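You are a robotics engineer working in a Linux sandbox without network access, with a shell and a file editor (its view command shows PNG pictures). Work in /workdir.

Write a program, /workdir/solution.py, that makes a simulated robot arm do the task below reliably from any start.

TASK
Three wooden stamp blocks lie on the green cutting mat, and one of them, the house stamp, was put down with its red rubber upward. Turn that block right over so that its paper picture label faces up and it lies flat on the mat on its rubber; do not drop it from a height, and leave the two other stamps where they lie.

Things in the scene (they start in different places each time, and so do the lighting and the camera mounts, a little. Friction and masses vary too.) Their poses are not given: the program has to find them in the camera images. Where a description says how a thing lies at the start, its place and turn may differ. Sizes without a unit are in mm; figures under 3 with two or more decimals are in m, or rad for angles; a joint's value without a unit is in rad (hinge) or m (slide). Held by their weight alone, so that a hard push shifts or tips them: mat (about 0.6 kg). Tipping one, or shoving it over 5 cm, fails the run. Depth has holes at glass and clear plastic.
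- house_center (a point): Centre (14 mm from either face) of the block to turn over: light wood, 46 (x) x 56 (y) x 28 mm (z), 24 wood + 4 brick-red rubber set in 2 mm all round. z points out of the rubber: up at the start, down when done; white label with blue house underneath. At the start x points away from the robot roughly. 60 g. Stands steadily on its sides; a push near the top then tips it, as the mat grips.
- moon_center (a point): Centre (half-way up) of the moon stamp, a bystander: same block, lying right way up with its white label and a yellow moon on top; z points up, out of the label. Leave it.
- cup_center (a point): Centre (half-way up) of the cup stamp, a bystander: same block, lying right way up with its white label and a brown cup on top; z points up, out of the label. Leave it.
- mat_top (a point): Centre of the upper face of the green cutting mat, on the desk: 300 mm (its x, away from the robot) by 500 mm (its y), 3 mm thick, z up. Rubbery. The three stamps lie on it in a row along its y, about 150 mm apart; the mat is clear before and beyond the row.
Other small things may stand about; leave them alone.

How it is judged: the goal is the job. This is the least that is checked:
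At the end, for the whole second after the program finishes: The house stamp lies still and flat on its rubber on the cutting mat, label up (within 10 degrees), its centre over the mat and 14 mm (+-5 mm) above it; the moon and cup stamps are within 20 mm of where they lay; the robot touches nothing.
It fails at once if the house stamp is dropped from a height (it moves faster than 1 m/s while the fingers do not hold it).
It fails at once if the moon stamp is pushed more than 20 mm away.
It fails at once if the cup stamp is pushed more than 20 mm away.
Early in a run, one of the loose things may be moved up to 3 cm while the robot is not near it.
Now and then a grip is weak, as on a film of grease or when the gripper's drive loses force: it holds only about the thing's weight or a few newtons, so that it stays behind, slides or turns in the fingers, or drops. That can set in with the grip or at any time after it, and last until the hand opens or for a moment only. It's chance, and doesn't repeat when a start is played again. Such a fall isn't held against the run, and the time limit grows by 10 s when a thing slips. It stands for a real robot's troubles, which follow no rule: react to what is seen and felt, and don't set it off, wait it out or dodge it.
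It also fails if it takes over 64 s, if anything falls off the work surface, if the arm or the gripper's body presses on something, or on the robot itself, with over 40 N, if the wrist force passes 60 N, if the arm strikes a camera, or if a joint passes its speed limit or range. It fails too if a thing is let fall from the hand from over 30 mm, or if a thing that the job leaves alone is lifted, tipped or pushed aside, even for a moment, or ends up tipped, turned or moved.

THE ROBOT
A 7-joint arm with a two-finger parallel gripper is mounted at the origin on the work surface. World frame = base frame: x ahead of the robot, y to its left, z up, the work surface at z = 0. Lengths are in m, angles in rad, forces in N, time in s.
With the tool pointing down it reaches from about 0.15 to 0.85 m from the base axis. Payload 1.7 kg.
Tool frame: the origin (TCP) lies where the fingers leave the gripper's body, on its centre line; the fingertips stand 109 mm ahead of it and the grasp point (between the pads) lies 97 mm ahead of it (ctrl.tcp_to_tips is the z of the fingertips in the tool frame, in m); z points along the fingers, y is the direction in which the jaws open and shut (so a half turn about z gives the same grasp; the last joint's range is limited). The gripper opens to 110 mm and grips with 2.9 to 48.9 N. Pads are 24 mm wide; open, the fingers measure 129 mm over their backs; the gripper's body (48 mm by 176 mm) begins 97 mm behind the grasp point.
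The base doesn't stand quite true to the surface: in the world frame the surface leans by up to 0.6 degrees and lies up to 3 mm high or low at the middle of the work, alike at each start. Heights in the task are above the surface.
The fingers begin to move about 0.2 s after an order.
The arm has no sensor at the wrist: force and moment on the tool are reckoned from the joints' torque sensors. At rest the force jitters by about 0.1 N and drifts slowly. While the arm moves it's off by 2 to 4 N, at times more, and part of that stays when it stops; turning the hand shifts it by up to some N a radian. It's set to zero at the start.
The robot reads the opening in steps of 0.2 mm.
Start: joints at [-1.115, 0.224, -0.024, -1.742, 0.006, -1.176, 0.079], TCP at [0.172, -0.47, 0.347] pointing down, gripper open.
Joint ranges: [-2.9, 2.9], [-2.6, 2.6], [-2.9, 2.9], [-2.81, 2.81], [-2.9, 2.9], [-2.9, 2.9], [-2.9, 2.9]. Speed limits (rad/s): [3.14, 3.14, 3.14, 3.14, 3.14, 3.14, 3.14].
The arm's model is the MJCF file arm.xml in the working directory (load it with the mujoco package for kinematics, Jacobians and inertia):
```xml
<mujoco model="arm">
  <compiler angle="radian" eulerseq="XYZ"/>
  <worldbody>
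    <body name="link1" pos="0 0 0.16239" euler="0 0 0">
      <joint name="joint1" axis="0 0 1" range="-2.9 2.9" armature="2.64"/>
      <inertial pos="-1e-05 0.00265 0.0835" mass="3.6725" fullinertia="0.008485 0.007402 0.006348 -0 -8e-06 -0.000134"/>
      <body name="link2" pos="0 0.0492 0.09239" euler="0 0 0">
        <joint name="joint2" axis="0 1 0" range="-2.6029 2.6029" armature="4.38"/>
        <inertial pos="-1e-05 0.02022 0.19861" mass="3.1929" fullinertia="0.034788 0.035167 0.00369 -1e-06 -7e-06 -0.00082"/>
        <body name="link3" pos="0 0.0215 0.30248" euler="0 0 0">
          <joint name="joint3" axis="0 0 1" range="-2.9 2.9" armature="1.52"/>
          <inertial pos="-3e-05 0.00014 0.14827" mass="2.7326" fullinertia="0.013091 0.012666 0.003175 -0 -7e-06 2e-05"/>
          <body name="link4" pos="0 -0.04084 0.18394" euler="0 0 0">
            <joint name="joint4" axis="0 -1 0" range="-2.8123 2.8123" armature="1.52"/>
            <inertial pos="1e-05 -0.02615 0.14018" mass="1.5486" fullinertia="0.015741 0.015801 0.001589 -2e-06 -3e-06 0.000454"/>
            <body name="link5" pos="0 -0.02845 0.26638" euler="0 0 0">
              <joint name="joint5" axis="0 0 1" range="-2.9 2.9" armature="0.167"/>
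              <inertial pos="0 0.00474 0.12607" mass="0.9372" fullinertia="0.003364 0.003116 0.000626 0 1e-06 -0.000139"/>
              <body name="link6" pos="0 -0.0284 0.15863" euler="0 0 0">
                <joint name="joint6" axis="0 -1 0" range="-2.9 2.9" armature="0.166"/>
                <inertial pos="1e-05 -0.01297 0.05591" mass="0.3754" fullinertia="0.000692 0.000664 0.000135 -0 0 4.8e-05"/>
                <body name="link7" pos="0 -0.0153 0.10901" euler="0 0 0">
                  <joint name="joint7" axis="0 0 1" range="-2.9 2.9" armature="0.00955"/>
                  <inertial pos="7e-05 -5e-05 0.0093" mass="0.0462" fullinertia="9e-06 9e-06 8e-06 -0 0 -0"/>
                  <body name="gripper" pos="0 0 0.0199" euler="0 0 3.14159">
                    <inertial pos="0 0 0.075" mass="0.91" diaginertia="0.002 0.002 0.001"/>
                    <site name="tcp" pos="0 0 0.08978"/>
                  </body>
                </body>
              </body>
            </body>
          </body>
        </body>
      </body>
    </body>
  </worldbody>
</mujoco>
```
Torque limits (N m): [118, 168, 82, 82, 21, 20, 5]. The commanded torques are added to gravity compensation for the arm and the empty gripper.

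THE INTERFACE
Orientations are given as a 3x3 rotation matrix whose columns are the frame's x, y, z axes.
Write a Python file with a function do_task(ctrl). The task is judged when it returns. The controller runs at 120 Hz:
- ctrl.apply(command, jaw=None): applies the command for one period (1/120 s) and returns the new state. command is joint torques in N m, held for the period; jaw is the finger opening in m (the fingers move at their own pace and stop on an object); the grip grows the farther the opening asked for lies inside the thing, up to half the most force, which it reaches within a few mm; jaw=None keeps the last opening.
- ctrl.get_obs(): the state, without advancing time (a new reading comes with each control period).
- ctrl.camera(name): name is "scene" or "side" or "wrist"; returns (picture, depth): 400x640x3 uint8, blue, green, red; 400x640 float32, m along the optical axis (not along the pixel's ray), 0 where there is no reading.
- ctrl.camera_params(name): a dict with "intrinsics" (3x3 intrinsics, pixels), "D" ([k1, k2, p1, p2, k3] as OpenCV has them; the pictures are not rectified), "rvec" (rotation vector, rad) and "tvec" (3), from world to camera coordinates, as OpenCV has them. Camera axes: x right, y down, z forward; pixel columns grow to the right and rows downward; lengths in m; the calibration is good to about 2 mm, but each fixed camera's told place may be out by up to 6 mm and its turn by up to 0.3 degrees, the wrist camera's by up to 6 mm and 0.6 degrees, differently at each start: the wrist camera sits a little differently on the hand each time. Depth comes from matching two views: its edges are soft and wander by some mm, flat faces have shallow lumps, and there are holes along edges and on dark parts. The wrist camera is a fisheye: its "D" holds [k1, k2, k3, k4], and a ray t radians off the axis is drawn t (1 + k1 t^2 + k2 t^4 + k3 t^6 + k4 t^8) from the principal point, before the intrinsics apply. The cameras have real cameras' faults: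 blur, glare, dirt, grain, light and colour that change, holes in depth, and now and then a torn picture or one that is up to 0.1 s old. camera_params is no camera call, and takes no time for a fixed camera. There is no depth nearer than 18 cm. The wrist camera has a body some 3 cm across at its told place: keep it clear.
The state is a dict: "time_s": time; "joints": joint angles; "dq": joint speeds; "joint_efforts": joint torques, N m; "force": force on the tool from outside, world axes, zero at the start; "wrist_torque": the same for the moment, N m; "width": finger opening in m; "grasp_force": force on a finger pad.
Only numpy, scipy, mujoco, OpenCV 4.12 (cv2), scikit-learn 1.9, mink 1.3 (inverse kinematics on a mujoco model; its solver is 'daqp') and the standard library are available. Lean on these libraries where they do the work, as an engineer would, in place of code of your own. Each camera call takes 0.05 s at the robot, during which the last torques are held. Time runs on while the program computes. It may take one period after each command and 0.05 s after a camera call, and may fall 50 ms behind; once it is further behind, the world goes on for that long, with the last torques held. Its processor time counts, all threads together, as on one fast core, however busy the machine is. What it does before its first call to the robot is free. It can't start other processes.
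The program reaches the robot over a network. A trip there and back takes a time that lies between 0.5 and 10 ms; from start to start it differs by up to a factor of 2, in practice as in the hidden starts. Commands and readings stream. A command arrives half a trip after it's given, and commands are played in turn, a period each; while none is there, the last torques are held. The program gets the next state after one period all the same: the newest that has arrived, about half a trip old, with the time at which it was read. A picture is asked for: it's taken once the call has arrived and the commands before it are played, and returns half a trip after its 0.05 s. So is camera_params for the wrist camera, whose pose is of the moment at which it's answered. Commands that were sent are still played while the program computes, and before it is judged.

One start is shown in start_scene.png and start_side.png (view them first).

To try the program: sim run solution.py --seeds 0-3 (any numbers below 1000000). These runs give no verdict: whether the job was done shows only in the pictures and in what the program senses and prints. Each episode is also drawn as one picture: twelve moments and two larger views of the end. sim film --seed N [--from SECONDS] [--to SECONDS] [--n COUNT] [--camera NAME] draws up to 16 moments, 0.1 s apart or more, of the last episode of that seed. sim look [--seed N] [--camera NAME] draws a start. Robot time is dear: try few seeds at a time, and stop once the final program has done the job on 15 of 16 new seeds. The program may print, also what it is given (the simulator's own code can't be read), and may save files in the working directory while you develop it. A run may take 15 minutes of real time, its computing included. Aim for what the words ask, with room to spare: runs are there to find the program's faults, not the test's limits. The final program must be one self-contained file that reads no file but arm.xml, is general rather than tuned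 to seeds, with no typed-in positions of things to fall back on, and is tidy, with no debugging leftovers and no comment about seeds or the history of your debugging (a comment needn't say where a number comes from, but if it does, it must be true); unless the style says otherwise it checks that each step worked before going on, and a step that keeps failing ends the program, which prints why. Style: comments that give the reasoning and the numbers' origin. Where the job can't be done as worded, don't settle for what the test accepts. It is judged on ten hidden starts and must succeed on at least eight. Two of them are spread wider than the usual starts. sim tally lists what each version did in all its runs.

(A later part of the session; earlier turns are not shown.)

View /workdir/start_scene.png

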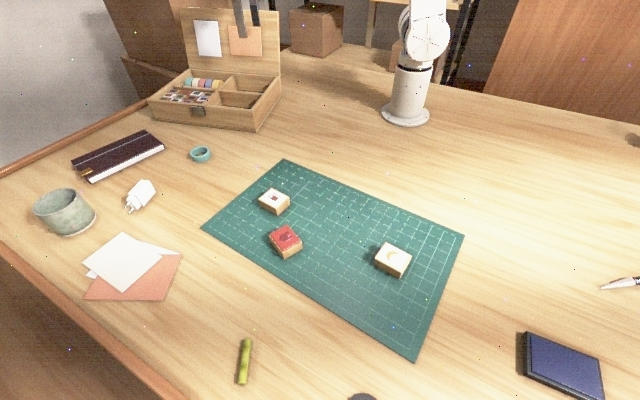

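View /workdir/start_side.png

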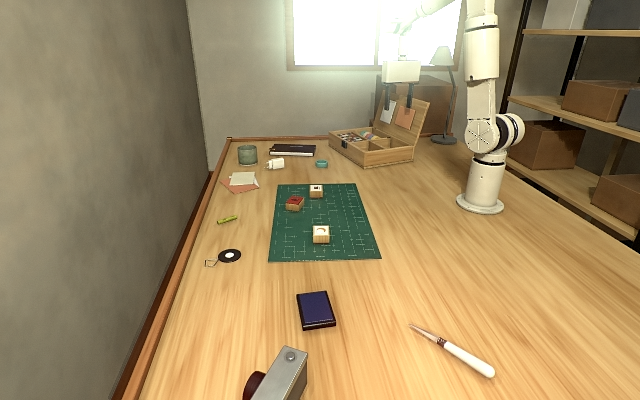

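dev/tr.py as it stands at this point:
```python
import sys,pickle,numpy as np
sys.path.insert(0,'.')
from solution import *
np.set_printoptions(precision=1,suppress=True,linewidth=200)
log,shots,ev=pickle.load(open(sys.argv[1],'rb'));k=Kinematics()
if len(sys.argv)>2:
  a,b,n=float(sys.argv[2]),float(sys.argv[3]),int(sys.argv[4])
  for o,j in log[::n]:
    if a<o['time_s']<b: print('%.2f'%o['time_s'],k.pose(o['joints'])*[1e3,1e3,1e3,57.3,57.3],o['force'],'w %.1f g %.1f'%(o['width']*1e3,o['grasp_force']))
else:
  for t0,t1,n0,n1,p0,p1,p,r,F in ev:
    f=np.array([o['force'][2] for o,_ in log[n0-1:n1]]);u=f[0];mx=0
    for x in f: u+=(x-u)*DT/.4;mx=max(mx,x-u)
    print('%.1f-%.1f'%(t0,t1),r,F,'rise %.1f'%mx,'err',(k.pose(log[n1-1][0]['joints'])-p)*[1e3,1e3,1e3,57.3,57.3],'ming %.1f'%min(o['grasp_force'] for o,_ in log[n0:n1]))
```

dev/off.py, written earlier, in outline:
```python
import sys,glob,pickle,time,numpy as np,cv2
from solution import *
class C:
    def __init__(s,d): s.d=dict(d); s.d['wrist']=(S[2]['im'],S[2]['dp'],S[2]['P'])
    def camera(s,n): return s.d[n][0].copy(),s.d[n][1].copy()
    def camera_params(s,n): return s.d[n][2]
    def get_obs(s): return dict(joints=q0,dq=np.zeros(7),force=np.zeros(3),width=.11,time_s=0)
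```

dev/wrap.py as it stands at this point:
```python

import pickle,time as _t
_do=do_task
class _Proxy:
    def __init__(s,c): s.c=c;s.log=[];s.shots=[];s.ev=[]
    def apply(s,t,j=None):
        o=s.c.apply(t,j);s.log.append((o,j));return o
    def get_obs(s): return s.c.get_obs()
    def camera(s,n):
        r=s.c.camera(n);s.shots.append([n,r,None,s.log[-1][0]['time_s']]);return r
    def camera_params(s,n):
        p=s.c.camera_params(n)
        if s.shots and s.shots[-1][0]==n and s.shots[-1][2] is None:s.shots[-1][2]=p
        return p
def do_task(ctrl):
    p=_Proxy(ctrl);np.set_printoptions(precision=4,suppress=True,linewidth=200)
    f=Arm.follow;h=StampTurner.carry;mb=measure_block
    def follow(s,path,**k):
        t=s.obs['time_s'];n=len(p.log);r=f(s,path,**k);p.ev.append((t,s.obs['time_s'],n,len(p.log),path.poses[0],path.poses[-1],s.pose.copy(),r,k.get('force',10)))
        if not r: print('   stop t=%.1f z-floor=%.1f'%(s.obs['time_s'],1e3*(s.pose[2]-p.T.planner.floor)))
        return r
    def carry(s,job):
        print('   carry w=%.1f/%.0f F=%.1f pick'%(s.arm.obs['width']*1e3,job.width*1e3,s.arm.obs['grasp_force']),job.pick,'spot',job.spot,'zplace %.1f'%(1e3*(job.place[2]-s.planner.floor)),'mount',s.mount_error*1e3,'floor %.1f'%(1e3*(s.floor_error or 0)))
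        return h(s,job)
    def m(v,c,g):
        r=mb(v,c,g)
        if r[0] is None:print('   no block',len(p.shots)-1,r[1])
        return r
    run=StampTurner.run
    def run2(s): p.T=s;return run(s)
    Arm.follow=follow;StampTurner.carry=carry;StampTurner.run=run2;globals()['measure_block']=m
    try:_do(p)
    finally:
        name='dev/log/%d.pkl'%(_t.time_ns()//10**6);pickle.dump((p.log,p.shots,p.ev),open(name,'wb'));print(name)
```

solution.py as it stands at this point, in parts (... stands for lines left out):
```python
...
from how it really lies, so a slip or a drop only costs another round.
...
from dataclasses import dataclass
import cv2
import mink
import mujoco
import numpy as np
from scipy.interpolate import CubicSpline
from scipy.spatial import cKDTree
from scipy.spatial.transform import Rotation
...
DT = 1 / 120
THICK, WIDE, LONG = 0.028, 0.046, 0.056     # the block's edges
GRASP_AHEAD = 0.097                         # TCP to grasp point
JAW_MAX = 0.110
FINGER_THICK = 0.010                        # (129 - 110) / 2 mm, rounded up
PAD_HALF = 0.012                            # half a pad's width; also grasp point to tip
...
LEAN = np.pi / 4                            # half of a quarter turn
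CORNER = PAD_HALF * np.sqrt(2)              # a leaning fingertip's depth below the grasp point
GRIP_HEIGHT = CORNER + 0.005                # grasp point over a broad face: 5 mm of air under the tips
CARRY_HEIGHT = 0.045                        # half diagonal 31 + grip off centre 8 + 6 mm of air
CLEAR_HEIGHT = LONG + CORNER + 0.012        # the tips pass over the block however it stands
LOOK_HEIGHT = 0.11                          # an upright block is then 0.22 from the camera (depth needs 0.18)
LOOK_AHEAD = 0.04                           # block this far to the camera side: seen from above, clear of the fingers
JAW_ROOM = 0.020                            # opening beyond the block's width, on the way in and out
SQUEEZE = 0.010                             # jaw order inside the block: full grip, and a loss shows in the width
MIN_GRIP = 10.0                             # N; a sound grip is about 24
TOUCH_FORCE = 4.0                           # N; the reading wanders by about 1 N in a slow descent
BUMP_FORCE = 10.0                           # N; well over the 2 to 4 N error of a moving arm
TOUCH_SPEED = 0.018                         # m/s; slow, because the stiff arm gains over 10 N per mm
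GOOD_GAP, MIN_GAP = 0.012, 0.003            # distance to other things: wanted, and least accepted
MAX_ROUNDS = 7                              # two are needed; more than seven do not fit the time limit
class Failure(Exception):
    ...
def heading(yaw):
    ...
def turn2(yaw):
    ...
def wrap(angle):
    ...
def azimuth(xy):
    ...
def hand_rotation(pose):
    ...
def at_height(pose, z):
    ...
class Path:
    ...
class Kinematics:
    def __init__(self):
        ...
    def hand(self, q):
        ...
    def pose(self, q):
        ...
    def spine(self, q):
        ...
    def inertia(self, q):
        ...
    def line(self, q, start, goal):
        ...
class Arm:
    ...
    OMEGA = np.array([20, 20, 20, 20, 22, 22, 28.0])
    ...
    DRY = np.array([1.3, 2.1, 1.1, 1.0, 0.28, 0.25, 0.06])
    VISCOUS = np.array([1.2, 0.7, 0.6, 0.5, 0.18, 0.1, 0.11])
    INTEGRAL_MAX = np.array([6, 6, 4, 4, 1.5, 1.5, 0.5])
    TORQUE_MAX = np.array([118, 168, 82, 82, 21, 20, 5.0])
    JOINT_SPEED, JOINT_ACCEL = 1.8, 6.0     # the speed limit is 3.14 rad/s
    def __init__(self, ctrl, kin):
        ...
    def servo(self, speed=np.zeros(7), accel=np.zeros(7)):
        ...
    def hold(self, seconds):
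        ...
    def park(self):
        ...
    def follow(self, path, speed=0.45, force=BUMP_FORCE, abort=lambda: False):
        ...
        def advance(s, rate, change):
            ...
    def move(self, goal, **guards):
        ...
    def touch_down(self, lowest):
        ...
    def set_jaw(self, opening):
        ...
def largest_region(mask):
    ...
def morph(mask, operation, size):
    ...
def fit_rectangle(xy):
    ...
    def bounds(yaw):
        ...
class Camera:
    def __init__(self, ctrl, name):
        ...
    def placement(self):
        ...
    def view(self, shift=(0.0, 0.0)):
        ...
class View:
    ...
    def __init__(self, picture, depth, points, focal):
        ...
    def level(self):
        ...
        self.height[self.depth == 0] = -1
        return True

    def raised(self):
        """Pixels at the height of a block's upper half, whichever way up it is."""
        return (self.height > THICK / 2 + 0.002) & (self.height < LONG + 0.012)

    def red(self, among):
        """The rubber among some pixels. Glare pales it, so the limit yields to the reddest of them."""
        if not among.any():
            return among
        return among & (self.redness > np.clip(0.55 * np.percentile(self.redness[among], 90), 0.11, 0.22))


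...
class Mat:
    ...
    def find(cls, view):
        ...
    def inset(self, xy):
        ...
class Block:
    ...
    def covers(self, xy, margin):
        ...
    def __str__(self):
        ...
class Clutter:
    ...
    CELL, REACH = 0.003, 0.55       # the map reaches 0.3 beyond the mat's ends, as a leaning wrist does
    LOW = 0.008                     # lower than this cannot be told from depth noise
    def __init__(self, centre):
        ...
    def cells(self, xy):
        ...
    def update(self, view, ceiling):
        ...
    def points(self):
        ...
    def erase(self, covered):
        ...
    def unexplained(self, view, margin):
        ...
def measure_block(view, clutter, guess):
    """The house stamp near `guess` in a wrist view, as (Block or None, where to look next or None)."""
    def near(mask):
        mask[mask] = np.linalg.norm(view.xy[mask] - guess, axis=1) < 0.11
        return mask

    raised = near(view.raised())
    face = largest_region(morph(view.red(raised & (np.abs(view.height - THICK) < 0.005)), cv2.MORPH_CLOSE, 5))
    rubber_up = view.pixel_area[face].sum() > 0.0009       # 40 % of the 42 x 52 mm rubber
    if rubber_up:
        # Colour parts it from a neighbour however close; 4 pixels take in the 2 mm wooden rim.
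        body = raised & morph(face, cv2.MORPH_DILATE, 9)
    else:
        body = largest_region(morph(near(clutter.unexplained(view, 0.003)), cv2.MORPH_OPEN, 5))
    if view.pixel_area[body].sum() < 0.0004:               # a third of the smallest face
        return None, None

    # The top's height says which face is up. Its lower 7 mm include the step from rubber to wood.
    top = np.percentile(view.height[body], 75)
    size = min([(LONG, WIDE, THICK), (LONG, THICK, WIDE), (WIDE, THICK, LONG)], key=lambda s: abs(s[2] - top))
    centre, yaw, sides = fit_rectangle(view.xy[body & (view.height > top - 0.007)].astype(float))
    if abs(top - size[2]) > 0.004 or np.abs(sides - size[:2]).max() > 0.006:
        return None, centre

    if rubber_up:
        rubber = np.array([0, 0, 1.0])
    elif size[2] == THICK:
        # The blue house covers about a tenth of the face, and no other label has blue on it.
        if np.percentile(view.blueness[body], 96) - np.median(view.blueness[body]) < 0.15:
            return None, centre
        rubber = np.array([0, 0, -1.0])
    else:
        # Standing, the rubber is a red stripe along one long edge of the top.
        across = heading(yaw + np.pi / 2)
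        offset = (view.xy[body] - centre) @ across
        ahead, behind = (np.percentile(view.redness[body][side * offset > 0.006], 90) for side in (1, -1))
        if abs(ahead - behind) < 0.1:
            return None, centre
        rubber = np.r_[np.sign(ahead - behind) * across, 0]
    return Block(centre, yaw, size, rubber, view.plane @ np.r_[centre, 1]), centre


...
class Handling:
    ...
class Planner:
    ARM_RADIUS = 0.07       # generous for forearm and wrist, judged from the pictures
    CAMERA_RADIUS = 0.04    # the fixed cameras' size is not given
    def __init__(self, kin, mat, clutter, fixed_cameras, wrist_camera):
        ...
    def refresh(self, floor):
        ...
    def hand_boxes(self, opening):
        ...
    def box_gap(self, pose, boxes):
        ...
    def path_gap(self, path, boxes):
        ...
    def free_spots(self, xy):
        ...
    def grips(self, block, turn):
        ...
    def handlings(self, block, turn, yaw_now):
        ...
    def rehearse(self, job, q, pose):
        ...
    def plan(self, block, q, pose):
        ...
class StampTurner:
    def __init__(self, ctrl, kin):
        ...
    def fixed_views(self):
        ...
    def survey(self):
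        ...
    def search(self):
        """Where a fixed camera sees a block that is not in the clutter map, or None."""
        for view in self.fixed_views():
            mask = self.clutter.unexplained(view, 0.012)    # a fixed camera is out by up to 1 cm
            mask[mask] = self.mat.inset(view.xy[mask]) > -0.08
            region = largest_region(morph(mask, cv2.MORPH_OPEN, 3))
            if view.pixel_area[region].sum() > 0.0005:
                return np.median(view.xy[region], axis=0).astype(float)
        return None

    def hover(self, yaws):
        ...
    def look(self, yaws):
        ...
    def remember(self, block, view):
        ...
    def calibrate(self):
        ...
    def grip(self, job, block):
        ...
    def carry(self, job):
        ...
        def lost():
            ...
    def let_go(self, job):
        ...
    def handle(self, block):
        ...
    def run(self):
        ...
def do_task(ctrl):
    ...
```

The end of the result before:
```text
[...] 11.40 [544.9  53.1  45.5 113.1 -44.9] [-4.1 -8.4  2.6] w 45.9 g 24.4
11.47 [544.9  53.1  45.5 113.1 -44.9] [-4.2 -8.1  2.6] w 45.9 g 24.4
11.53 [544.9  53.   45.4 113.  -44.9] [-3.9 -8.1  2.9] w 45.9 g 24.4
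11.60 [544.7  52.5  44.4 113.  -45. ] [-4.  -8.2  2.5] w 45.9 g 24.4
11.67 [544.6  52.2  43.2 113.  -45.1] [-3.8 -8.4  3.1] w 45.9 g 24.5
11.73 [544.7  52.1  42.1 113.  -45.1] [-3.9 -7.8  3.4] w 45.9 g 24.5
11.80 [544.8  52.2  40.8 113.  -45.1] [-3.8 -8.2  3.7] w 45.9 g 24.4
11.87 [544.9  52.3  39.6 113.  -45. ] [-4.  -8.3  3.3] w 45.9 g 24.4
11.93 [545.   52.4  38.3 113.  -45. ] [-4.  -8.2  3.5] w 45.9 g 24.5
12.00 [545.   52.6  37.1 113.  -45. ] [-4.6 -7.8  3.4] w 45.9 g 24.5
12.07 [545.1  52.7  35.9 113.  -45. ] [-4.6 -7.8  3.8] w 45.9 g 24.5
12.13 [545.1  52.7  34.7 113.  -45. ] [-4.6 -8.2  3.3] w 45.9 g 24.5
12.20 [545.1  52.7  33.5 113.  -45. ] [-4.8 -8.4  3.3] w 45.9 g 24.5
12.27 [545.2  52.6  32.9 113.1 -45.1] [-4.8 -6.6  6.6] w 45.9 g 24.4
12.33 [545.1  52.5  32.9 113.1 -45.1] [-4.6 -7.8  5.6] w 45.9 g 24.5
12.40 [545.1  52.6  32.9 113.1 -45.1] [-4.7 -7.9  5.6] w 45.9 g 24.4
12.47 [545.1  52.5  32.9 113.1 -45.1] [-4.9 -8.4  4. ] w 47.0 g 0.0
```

```bash
cd /workdir && python - <<'EOF'
s=open('solution.py').read()
def rep(a,b):
    global s
    assert s.count(a)==1,a
    s=s.replace(a,b)
rep('''        body = largest_region(morph(near(clutter.unexplained(view, 0.003)), cv2.MORPH_OPEN, 5))
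    if view.pixel_area[body].sum() < 0.0004:               # a third of the smallest face
        return None, None
''','''        body = view.nearest_region(morph(near(clutter.unexplained(view, 0.003)), cv2.MORPH_OPEN, 5), guess)
    if body is None:
        return None, None
''')
rep('''    def red(self, among):''','''    def nearest_region(self, mask, xy):
        """The region of a mask nearest to xy, of those a third of the block's smallest face or more."""
        count, labels = cv2.connectedComponents(mask.astype(np.uint8))
        areas = np.bincount(labels[mask], self.pixel_area[mask], count)
        regions = [labels == label for label in np.flatnonzero(areas > WIDE * THICK / 3)]
        return min(regions, key=lambda r: np.linalg.norm(self.xy[r].mean(axis=0) - xy), default=None)

    def red(self, among):''')
rep('''            region = largest_region(morph(mask, cv2.MORPH_OPEN, 3))
            if view.pixel_area[region].sum() > 0.0005:
''','''            region = view.nearest_region(morph(mask, cv2.MORPH_OPEN, 3), self.guess)
            if region is not None:
''')
rep('''    if abs(top - size[2]) > 0.004 or np.abs(sides - size[:2]).max() > 0.006:
''','''    # Soft edges make the top measure some 2 mm short; a bigger misfit is a hidden or tilted block.
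    if abs(top - size[2]) > 0.004 or np.abs(sides + 0.002 - size[:2]).max() > 0.005:
''')
open('solution.py','w').write(s)
w=open('dev/wrap.py').read()
w=w.replace('''        o=s.c.apply(t,j)''','''        if INJ and s.log:
            o=s.log[-1][0]
            if s.t0 is None and s.n==INJ[0] and o['grasp_force']>15:
                ps=s.k.pose(o['joints'])
                if ps[4]*np.sign(s.job.pick[4])<INJ[1]: s.t0=o['time_s'];print('   INJECT',s.t0)
            if s.t0 and o['time_s']<s.t0+INJ[2]: j=s.job.width+0.002
        o=s.c.apply(t,j)''').replace("s.ev=[]","s.ev=[];s.t0=None;s.n=0;s.k=Kinematics();s.maps=[]").replace("        return h(s,job)","        p.n+=1;p.job=job;p.maps.append((s.clutter.grid.copy(),s.clutter.corner,job.pick,job.spot));return h(s,job)").replace("pickle.dump((p.log","pickle.dump(p.maps,open(name+'.map','wb'));pickle.dump((p.log")
open('dev/wrap.py','w').write(w)
EOF
t(){ (cat solution.py; echo "INJ=$2"; cat dev/wrap.py) > dev/t$1.py; sim run dev/t$1.py --seeds $1; }
t 20 "(1,0.4,0.3)"; t 21 "(2,0.3,0.3)"; t 22 "(2,0.9,0.5)"; t 23 "(1,0.7,0.06)"
```

```text
seed 20: ran (32.28 s, 0.34 s of it while the program computed)
  peaks (forces smoothed over 0.04 s; joint_speed as a share of its limit): {'wrist_N': 4.3, 'joint_speed': 0.58}
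  printed:
    4.6 s: the house stamp is rubber up at (0.5570, -0.0448)
       stop t=7.6 z-floor=12.7
       carry w=45.9/46 F=24.4 pick [ 0.557  -0.0448  0.0231  1.6901  0.7854] spot [ 0.557  -0.0748] zplace 28.0 mount [-0.326  -0.5995] floor -4.2
       INJECT 9.6417
       stop t=10.4 z-floor=45.1
    the stamp slipped out of the fingers; looking again
    12.5 s: the house stamp is rubber up at (0.5566, -0.0867)
       carry w=45.9/46 F=24.3 pick [ 0.5566 -0.0867  0.0236  1.663   0.7854] spot [ 0.5566 -0.0867] zplace 28.0 mount [-0.326  -0.5995] floor -4.2
       stop t=18.8 z-floor=29.3
    21.4 s: the house stamp is on a side, 56 mm tall at (0.5574, -0.0861)
       carry w=46.0/46 F=24.3 pick [ 0.5578 -0.0941  0.0295  1.6292  0.7854] spot [ 0.5574 -0.0861] zplace 22.0 mount [-0.326  -0.5995] floor -4.2
       stop t=28.2 z-floor=24.4
    30.8 s: the house stamp is label up at (0.5582, -0.0895)
    done
    dev/log/1799224193832.pkl
seed 20 drawn, picture: /workdir/pics/film_26_20.png
1 run
seed 21: ran (24.5 s, 0.35 s of it while the program computed)
  peaks (forces smoothed over 0.04 s; joint_speed as a share of its limit): {'wrist_N': 4.36, 'joint_speed': 0.58}
  printed:
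    4.9 s: the house stamp is rubber up at (0.4995, 0.1103)
       stop t=8.0 z-floor=14.8
       carry w=45.9/46 F=24.4 pick [0.4995 0.1103 0.022  1.1868 0.7854] spot [0.4995 0.1103] zplace 28.0 mount [ 1.6948 -1.525 ] floor -2.2
       stop t=13.0 z-floor=29.2
    15.5 s: the house stamp is on a side, 56 mm tall at (0.4992, 0.1111)
       carry w=46.2/46 F=24.3 pick [0.4984 0.1032 0.028  1.4788 0.7854] spot [0.4992 0.1111] zplace 22.0 mount [ 1.6948 -1.525 ] floor -2.2
       INJECT 20.1
       stop t=20.9 z-floor=45.1
    the stamp slipped out of the fingers; looking again
    23.0 s: the house stamp is label up at (0.5021, 0.1354)
    done
    dev/log/1799224216244.pkl
seed 21 drawn, picture: /workdir/pics/film_27_21.png
1 run
seed 22: ran (26.83 s, 0.36 s of it while the program computed)
  peaks (forces smoothed over 0.04 s; joint_speed as a share of its limit): {'wrist_N': 5.95, 'joint_speed': 0.58}
  printed:
    4.8 s: the house stamp is rubber up at (0.4833, 0.0232)
       stop t=7.7 z-floor=17.7
       carry w=45.9/46 F=24.4 pick [0.4833 0.0232 0.0228 1.9007 0.7854] spot [0.4833 0.0232] zplace 28.0 mount [-1.8967 -1.2733] floor 0.7
       stop t=12.4 z-floor=28.9
    15.1 s: the house stamp is on a side, 56 mm tall at (0.4835, 0.0233)
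       carry w=45.9/46 F=24.4 pick [0.486  0.0157 0.0288 1.894  0.7854] spot [0.4835 0.0233] zplace 22.0 mount [-1.8967 -1.2733] floor 0.7
       INJECT 18.225
       stop t=22.6 z-floor=20.7
    25.3 s: the house stamp is label up at (0.4890, 0.0078)
    done
    dev/log/1799224238811.pkl
seed 22 drawn, picture: /workdir/pics/film_28_22.png
1 run
seed 23: ran (32.42 s, 0.25 s of it while the program computed)
  peaks (forces smoothed over 0.04 s; joint_speed as a share of its limit): {'wrist_N': 3.35, 'joint_speed': 0.58}
  printed:
    5.1 s: the house stamp is rubber up at (0.5459, 0.2855)
       stop t=8.5 z-floor=11.2
       carry w=45.9/46 F=24.4 pick [0.5459 0.2855 0.0204 1.405  0.7854] spot [0.5459 0.2705] zplace 28.0 mount [-2.2031 -1.8916] floor -5.8
       INJECT 10.6083
       stop t=11.1 z-floor=45.4
    the stamp slipped out of the fingers; looking again
    13.0 s: the house stamp is rubber up at (0.5453, 0.2702)
       carry w=46.2/46 F=24.1 pick [0.5453 0.2702 0.0206 1.66   0.7854] spot [0.5453 0.2702] zplace 28.0 mount [-2.2031 -1.8916] floor -5.8
       stop t=19.2 z-floor=29.3
    21.6 s: the house stamp is on a side, 56 mm tall at (0.5460, 0.2710)
       carry w=46.0/46 F=24.4 pick [0.5466 0.263  0.0266 1.6538 0.7854] spot [0.546 0.271] zplace 22.0 mount [-2.2031 -1.8916] floor -5.8
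       stop t=28.5 z-floor=23.5
    30.9 s: the house stamp is label up at (0.5454, 0.2713)
    done
    dev/log/1799224266915.pkl
seed 23 drawn, picture: /workdir/pics/film_29_23.png
1 run
```

```bash
cd /workdir; sim film --seed 22 --from 18 --to 24 --n 16 --camera wrist; python dev/tr.py dev/log/1799224238811.pkl 18.2 23 12; python - <<'EOF'
import pickle,glob,numpy as np,cv2
ims=[]
for f in sorted(glob.glob('dev/log/*.map')):
    M=pickle.load(open(f,'rb'));row=[]
    for g,c,p,s in (M[0],M[-1]):
        x=cv2.applyColorMap(np.clip(g/.06*255,0,255).astype(np.uint8),cv2.COLORMAP_TURBO)
        for q,col in((p,(255,255,255)),(s,(0,0,255))): cv2.circle(x,tuple(((q[:2]-c)/.003).astype(int)[::-1].tolist()),3,col,-1)
        row.append(x)
    ims.append(np.vstack(row))
cv2.imwrite('m.png',np.hstack(ims))
EOF
```

View /workdir/m.png

```text
picture: /workdir/pics/part_1_22.png
18.26 [486.1  15.7  28.7 108.5  45. ] [1.7 2.2 2. ] w 45.9 g 24.4
18.36 [486.7  15.7  33.8 108.5  44.9] [2.1 1.5 0.3] w 45.9 g 24.4
18.46 [486.9  16.3  42.5 108.5  45. ] [2.3 2.5 0.3] w 46.8 g 0.0
18.56 [486.7  16.6  46.2 108.4  45.1] [ 3.3  1.7 -0.7] w 47.9 g 0.0
18.66 [485.8  17.8  46.1 108.5  45.1] [4.2 0.3 0.3] w 48.0 g 0.3
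18.76 [483.1  24.   46.  108.7  45.1] [4.  2.8 1.6] w 48.0 g 0.3
18.86 [483.   24.1  46.  108.7  45.1] [3.7 1.3 1.2] w 48.0 g 0.2
18.96 [483.4  24.   46.  108.6  45. ] [4.1 1.6 1. ] w 46.2 g 1.5
19.06 [483.2  24.1  46.2 108.4  44. ] [3.1 2.3 1.2] w 46.0 g 24.4
19.16 [482.9  24.5  46.5 108.4  41.4] [2.6 2.8 2.2] w 46.0 g 24.4
19.26 [482.6  25.   46.9 108.5  37.3] [1.  3.5 2.1] w 46.0 g 24.4
19.36 [482.4  25.6  47.1 108.5  32.4] [1.  5.  3.1] w 46.0 g 24.4
19.46 [482.4  25.6  47.  108.5  27.3] [1.  5.3 5.1] w 46.0 g 24.4
19.56 [482.7  25.1  46.7 108.5  22.1] [1.3 4.9 4.2] w 46.0 g 24.4
19.66 [483.3  24.2  46.2 108.5  16.8] [0.1 5.1 4.4] w 46.0 g 24.4
19.76 [484.6  22.1  45.5 108.6  11.3] [ 0.   3.9 -0.6] w 46.0 g 24.4
19.86 [485.5  21.   45.3 108.7   6. ] [ 0.9  3.4 -0.2] w 46.0 g 24.4
19.96 [485.1  21.8  45.5 108.7   1. ] [ 1.2  0.9 -0.4] w 46.0 g 24.4
20.06 [484.5  22.4  45.6 108.6  -4. ] [ 0.4 -0.4 -0.3] w 46.0 g 24.4
20.16 [484.1  22.8  45.7 108.6  -9. ] [ 0.6 -0.3 -1. ] w 46.0 g 24.4
20.26 [484.1  23.3  45.9 108.6 -14. ] [ 0.7  0.1 -0.6] w 46.0 g 24.4
20.36 [484.1  23.7  45.8 108.6 -19.1] [ 1.2  0.4 -0.2] w 46.0 g 24.4
20.46 [483.9  23.7  45.7 108.5 -24.2] [ 1.8  0.6 -0.2] w 46.0 g 24.4
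20.56 [483.7  23.8  45.5 108.5 -29.3] [ 3.2  0.7 -0.2] w 46.0 g 24.4
20.66 [483.7  23.9  45.6 108.5 -34.4] [ 3.8  1.2 -0.2] w 46.0 g 24.4
20.76 [483.9  23.8  45.7 108.5 -39.2] [ 2.7  1.1 -0.5] w 46.0 g 24.4
20.86 [483.5  23.5  45.6 108.5 -42.7] [ 2.9  0.4 -1.6] w 46.0 g 24.4
20.96 [483.4  23.6  45.5 108.5 -44.4] [ 3.2  0.6 -1.1] w 46.0 g 24.4
21.06 [483.3  23.6  45.6 108.5 -44.9] [ 3.3  0.3 -0.8] w 46.0 g 24.4
21.16 [483.2  23.5  45.6 108.5 -44.9] [ 3.4  0.4 -0.6] w 46.0 g 24.4
21.26 [483.1  23.2  45.3 108.5 -45. ] [ 3.6  0.4 -0.1] w 46.0 g 24.4
21.36 [483.   22.6  43.8 108.5 -45.1] [3.4 0.7 0.7] w 46.0 g 24.4
21.46 [483.1  22.6  41.9 108.5 -45.1] [2.9 0.7 0.8] w 46.0 g 24.4
21.56 [483.3  22.8  40.  108.5 -45.1] [2.7 0.9 0.8] w 46.0 g 24.4
21.66 [483.4  22.9  38.2 108.5 -45. ] [2.6 1.4 1.2] w 46.0 g 24.4
21.76 [483.5  23.1  36.3 108.5 -45. ] [2.9 1.4 1.3] w 46.0 g 24.4
21.86 [483.5  23.2  34.5 108.5 -45. ] [3.1 1.3 1.1] w 46.0 g 24.4
21.96 [483.6  23.3  32.7 108.5 -45. ] [3.2 1.2 0.8] w 46.0 g 24.4
22.06 [483.6  23.3  30.9 108.5 -45. ] [3.1 1.1 1.1] w 46.0 g 24.4
22.16 [483.6  23.4  29.1 108.5 -45. ] [2.9 1.4 1.1] w 46.0 g 24.4
22.26 [483.7  23.4  27.4 108.5 -45. ] [2.6 1.2 0.9] w 46.0 g 24.4
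22.36 [483.7  23.4  25.5 108.5 -45. ] [2.7 1.4 0.6] w 46.0 g 24.4
22.46 [483.7  23.4  23.7 108.5 -45. ] [2.8 2.  0.4] w 46.0 g 24.4
22.56 [483.6  23.4  21.9 108.5 -45. ] [2.5 2.  1.6] w 46.0 g 24.4
22.66 [483.7  23.2  21.5 108.5 -45.1] [2.7 2.9 5.6] w 46.0 g 24.4
22.76 [483.7  23.2  21.5 108.5 -45.1] [2.5 3.1 5.5] w 46.0 g 24.4
22.86 [483.7  23.2  21.4 108.5 -45.1] [2.5 1.6 1.9] w 51.3 g 0.0
22.96 [483.7  23.2  21.4 108.5 -45.1] [2.4 1.6 1.8] w 63.3 g 0.0
```

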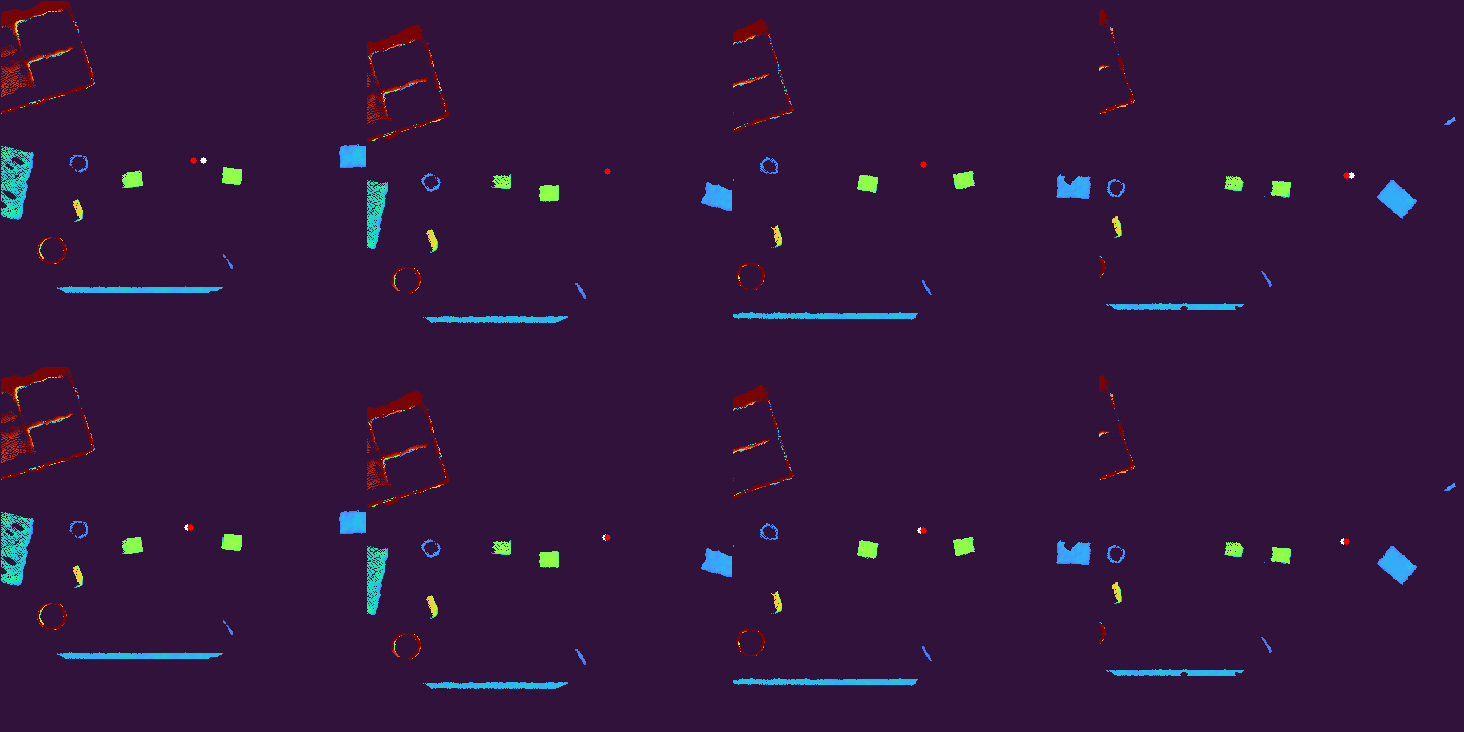

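```bash
cd /workdir && cat > dev/env.py <<'EOF'
import sys;sys.path.insert(0,'dev')
from off import *
rng=np.random.default_rng(0)
T=StampTurner(C(pickle.load(open(sorted(glob.glob('dev/snap/*'))[5],'rb'))),kin)
print(T.planner.fixed_cameras)
base=T.clutter.grid.copy();pts=T.clutter.points();base[T.clutter.cells(pts[T.mat.inset(pts[:,:2])>0][:,:2])]=0
class A:
    def follow(s,p,**k): s.q,s.pose=p.joints[-1],p.poses[-1];return True
    def park(s):pass
bad=0;N=250;gaps=[];ts=[];moves=0
for n in range(N):
    mc=np.array([rng.uniform(.38,.70),rng.uniform(-.14,.14)]);my=rng.uniform(-.4,.4)
    T.mat=T.planner.mat=Mat(mc,my,np.array([.3,.5]));g=base.copy();T.clutter.grid=g
    T.clutter.erase(lambda xy:T.mat.inset(xy)>-.01)
    loc=lambda:mc+turn2(my)@[rng.uniform(-.11,.11),rng.uniform(-.21,.21)]
    h=loc();b=Block(h,np.pi/2+rng.uniform(-1,1),(LONG,WIDE,THICK),np.array([0,0,1.]),0)
    u=np.stack(np.meshgrid(np.arange(-.023,.0231,.002),np.arange(-.028,.0281,.002)),-1).reshape(-1,2);k=0
    while k<2:
        c=h+heading(rng.uniform(0,6.3))*rng.uniform(.06,.12) if k==0 else loc()
        xy=c+u@turn2(my+rng.uniform(-.4,.4)).T
        if b.covers(xy,.01).any():continue
        g[T.clutter.cells(xy)]=.028;k+=1
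    T.planner.refresh(0);T.guess=h;a=T.arm=A();a.q=q0;a.pose=kin.pose(q0);stage='transit'
    try:
        p=kin.line(a.q,a.pose,np.r_[h*.7,a.pose[2],azimuth(h),0])
        if p is None: raise Failure('transit')
        a.follow(p);stage='h1';T.hover([0,-.5,.5]);stage='h2';T.hover(getattr(sys.modules['solution'],'SECOND_LOOK',[np.pi/2,-np.pi/2]))
        for r in range(4):
            stage='plan%d'%r;t=time.process_time();j=T.planner.plan(b,a.q,a.pose);ts.append(time.process_time()-t);gaps.append(T.planner.rehearse(j,a.q,a.pose))
            for goal in (at_height(j.pick,.085),j.pick,at_height(j.pick,.045),np.r_[j.place[:2],.045,j.place[3],j.pick[4]],at_height(j.place,.045),j.place,at_height(j.place,.085)): a.follow(kin.line(a.q,a.pose,goal))
            R=hand_rotation(j.place)@hand_rotation(j.pick).T;ax=R@Rotation.from_euler('z',b.yaw).as_matrix();up=np.argmax(abs(ax[2]));o=sorted([i for i in range(3) if i!=up],key=lambda i:-b.size[i])
            moves+=j.pick[4]==0
            b=Block(j.spot,azimuth(ax[:2,o[0]]),(b.size[o[0]],b.size[o[1]],b.size[up]),(R@b.rubber).round(6),0);T.guess=b.xy
            stage='look%d'%r;now=np.clip(wrap(a.pose[3]-azimuth(T.guess)),-2,2);T.hover([now,now/3,-now])
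            if b.rubber[2]<-.9:break
        else: raise Failure('rounds')
    except (Failure,AttributeError) as e: bad+=1;print(stage,h,mc,b.yaw,e)
print(bad,N,'plain moves',moves,'gaps',np.percentile(gaps,[0,5,50]),'time',np.percentile(ts,[50,95,100]))
EOF
OMP_NUM_THREADS=1 python dev/env.py
```

```text
[[0.918 0.199 0.484]
 [0.714 1.02  0.577]]
plan0 [ 0.72  -0.273] [ 0.691 -0.12 ] 1.3029569441362137 there is no way to grip the stamp without touching something else
plan0 [ 0.437 -0.029] [ 0.478 -0.035] 1.873436753049735 there is no way to grip the stamp without touching something else
look3 [ 0.351 -0.201] [ 0.415 -0.091] 2.1454408511877125 rounds
plan0 [ 0.343 -0.054] [0.405 0.134] 1.382437267203631 there is no way to grip the stamp without touching something else
plan0 [ 0.593 -0.236] [ 0.665 -0.044] 2.251247149342869 there is no way to grip the stamp without touching something else
5 250 plain moves 5 gaps [0.005 0.013 0.034] time [0.027 0.087 0.249]
```

```bash
cd /workdir && cat >> dev/env.py <<'EOF'
EOF
python - <<'EOF'
s=open('dev/env.py').read()
s=s.replace("print(stage,h,mc,b.yaw,e)","""print(stage,h,mc,b.yaw,e,b.xy);P=T.planner;print('   spots',[(round(c,2),s.round(2)) for c,s in P.free_spots(b.xy)]);print('   ',[(pk[3:].round(1).tolist(),round(P.box_gap(pk,P.hand_boxes(w+.02)),3)) for tn in(1,0) for pk,w in P.grips(b,tn)]);print('   ',[round(P.rehearse(j,a.q,a.pose),3) for j in P.handlings(b,True,a.pose[3])])""")
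open('dev/env.py','w').write(s)
EOF
OMP_NUM_THREADS=1 python dev/env.py | sed 's/np.float64//g'
```

```text
[[0.918 0.199 0.484]
 [0.714 1.02  0.577]]
plan0 [ 0.72  -0.273] [ 0.691 -0.12 ] 1.3029569441362137 there is no way to grip the stamp without touching something else [ 0.72  -0.273]
   spots [((0.19), array([ 0.66, -0.11])), ((0.2), array([ 0.6 , -0.11])), ((0.23), array([ 0.63, -0.06])), ((0.26), array([ 0.69, -0.06])), ((0.28), array([ 0.64, -0.32]))]
    [([1.3, 0.8], (0.002)), ([1.3, -0.8], (0.0)), ([-3.4, 0.8], (0.025)), ([-3.4, -0.8], (0.014)), ([-1.8, 0.8], (0.0)), ([-1.8, -0.8], (0.002)), ([-0.3, 0.8], (0.014)), ([-0.3, -0.8], (0.025)), ([1.3, 0.0], (0.002)), ([-3.4, 0.0], (0.029)), ([-1.8, 0.0], (0.002)), ([-0.3, 0.0], (0.029))]
    [-1.0, -1.0, -1.0, -1.0, -1.0, -1.0, -1.0, -1.0, -1.0, -1.0, -1.0, -1.0, -1.0, -1.0, -1.0, -1.0, -1.0, -1.0, -1.0, -1.0]
plan0 [ 0.437 -0.029] [ 0.478 -0.035] 1.873436753049735 there is no way to grip the stamp without touching something else [ 0.437 -0.029]
   spots [((0.15), array([ 0.57, -0.1 ])), ((0.16), array([0.44, 0.12])), ((0.18), array([0.51, 0.14])), ((0.19), array([0.39, 0.02])), ((0.19), array([ 0.56, -0.16]))]
    [([1.9, 0.8], (0.001)), ([1.9, -0.8], (0.001)), ([-2.8, 0.8], (0.0)), ([-2.8, -0.8], (0.0)), ([-1.3, 0.8], (0.001)), ([-1.3, -0.8], (0.001)), ([0.3, 0.8], (0.0)), ([0.3, -0.8], (0.0)), ([1.9, 0.0], (0.001)), ([-2.8, 0.0], (0.0)), ([-1.3, 0.0], (0.001)), ([0.3, 0.0], (0.0))]
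    []
look3 [ 0.351 -0.201] [ 0.415 -0.091] 2.1454408511877125 rounds [ 0.366 -0.276]
   spots [((0.0), array([ 0.37, -0.28])), ((0.06), array([ 0.43, -0.28])), ((0.12), array([ 0.49, -0.28])), ((0.14), array([ 0.32, -0.25])), ((0.21), array([ 0.46, -0.23]))]
    [([-2.6, -0.8], (0.0)), ([0.6, 0.8], (0.0)), ([-2.6, 0.0], (0.057)), ([0.6, 0.0], (0.057))]
    []
plan0 [ 0.343 -0.054] [0.405 0.134] 1.382437267203631 there is no way to grip the stamp without touching something else [ 0.343 -0.054]
   spots [((0.2), array([0.45, 0.11])), ((0.23), array([0.42, 0.16])), ((0.25), array([0.49, 0.14])), ((0.27), array([0.46, 0.19])), ((0.28), array([0.4 , 0.22]))]
    [([1.4, 0.8], (0.021)), ([1.4, -0.8], (0.01)), ([3.0, 0.8], (0.0)), ([3.0, -0.8], (0.002)), ([-1.8, 0.8], (0.01)), ([-1.8, -0.8], (0.021)), ([-0.2, 0.8], (0.002)), ([-0.2, -0.8], (0.0)), ([1.4, 0.0], (0.025)), ([3.0, 0.0], (0.002)), ([-1.8, 0.0], (0.025)), ([-0.2, 0.0], (0.002))]
    [(0.0), (0.0), (0.0), (0.0), (0.0), (0.0), (0.0), (0.0), -1.0, (0.0), (0.0), (0.0), (0.0), (0.0), -1.0, (0.0), -1.0, (0.0), -1.0, -1.0]
plan0 [ 0.593 -0.236] [ 0.665 -0.044] 2.251247149342869 there is no way to grip the stamp without touching something else [ 0.593 -0.236]
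   spots [((0.17), array([ 0.59, -0.07])), ((0.19), array([ 0.65, -0.06])), ((0.28), array([ 0.68, -0.01])), ((0.29), array([ 0.7 , -0.09])), ((0.36), array([ 0.73, -0.04]))]
    [([2.3, 0.8], (0.0)), ([2.3, -0.8], (0.0)), ([-2.5, 0.8], (0.022)), ([-2.5, -0.8], (0.035)), ([-0.9, 0.8], (0.0)), ([-0.9, -0.8], (0.0)), ([0.7, 0.8], (0.035)), ([0.7, -0.8], (0.022)), ([2.3, 0.0], (0.0)), ([-2.5, 0.0], (0.038)), ([-0.9, 0.0], (0.0)), ([0.7, 0.0], (0.038))]
    [(0.0), (0.0), (0.0), (0.0), (0.0), (0.0), (0.0), (0.0), (0.0), (0.0), (0.0), (0.0), (0.0), (0.0), (0.0), (0.0), (0.0), (0.0), (0.0), (0.0)]
5 250 plain moves 5 gaps [0.005 0.013 0.034] time [0.026 0.082 0.269]
```

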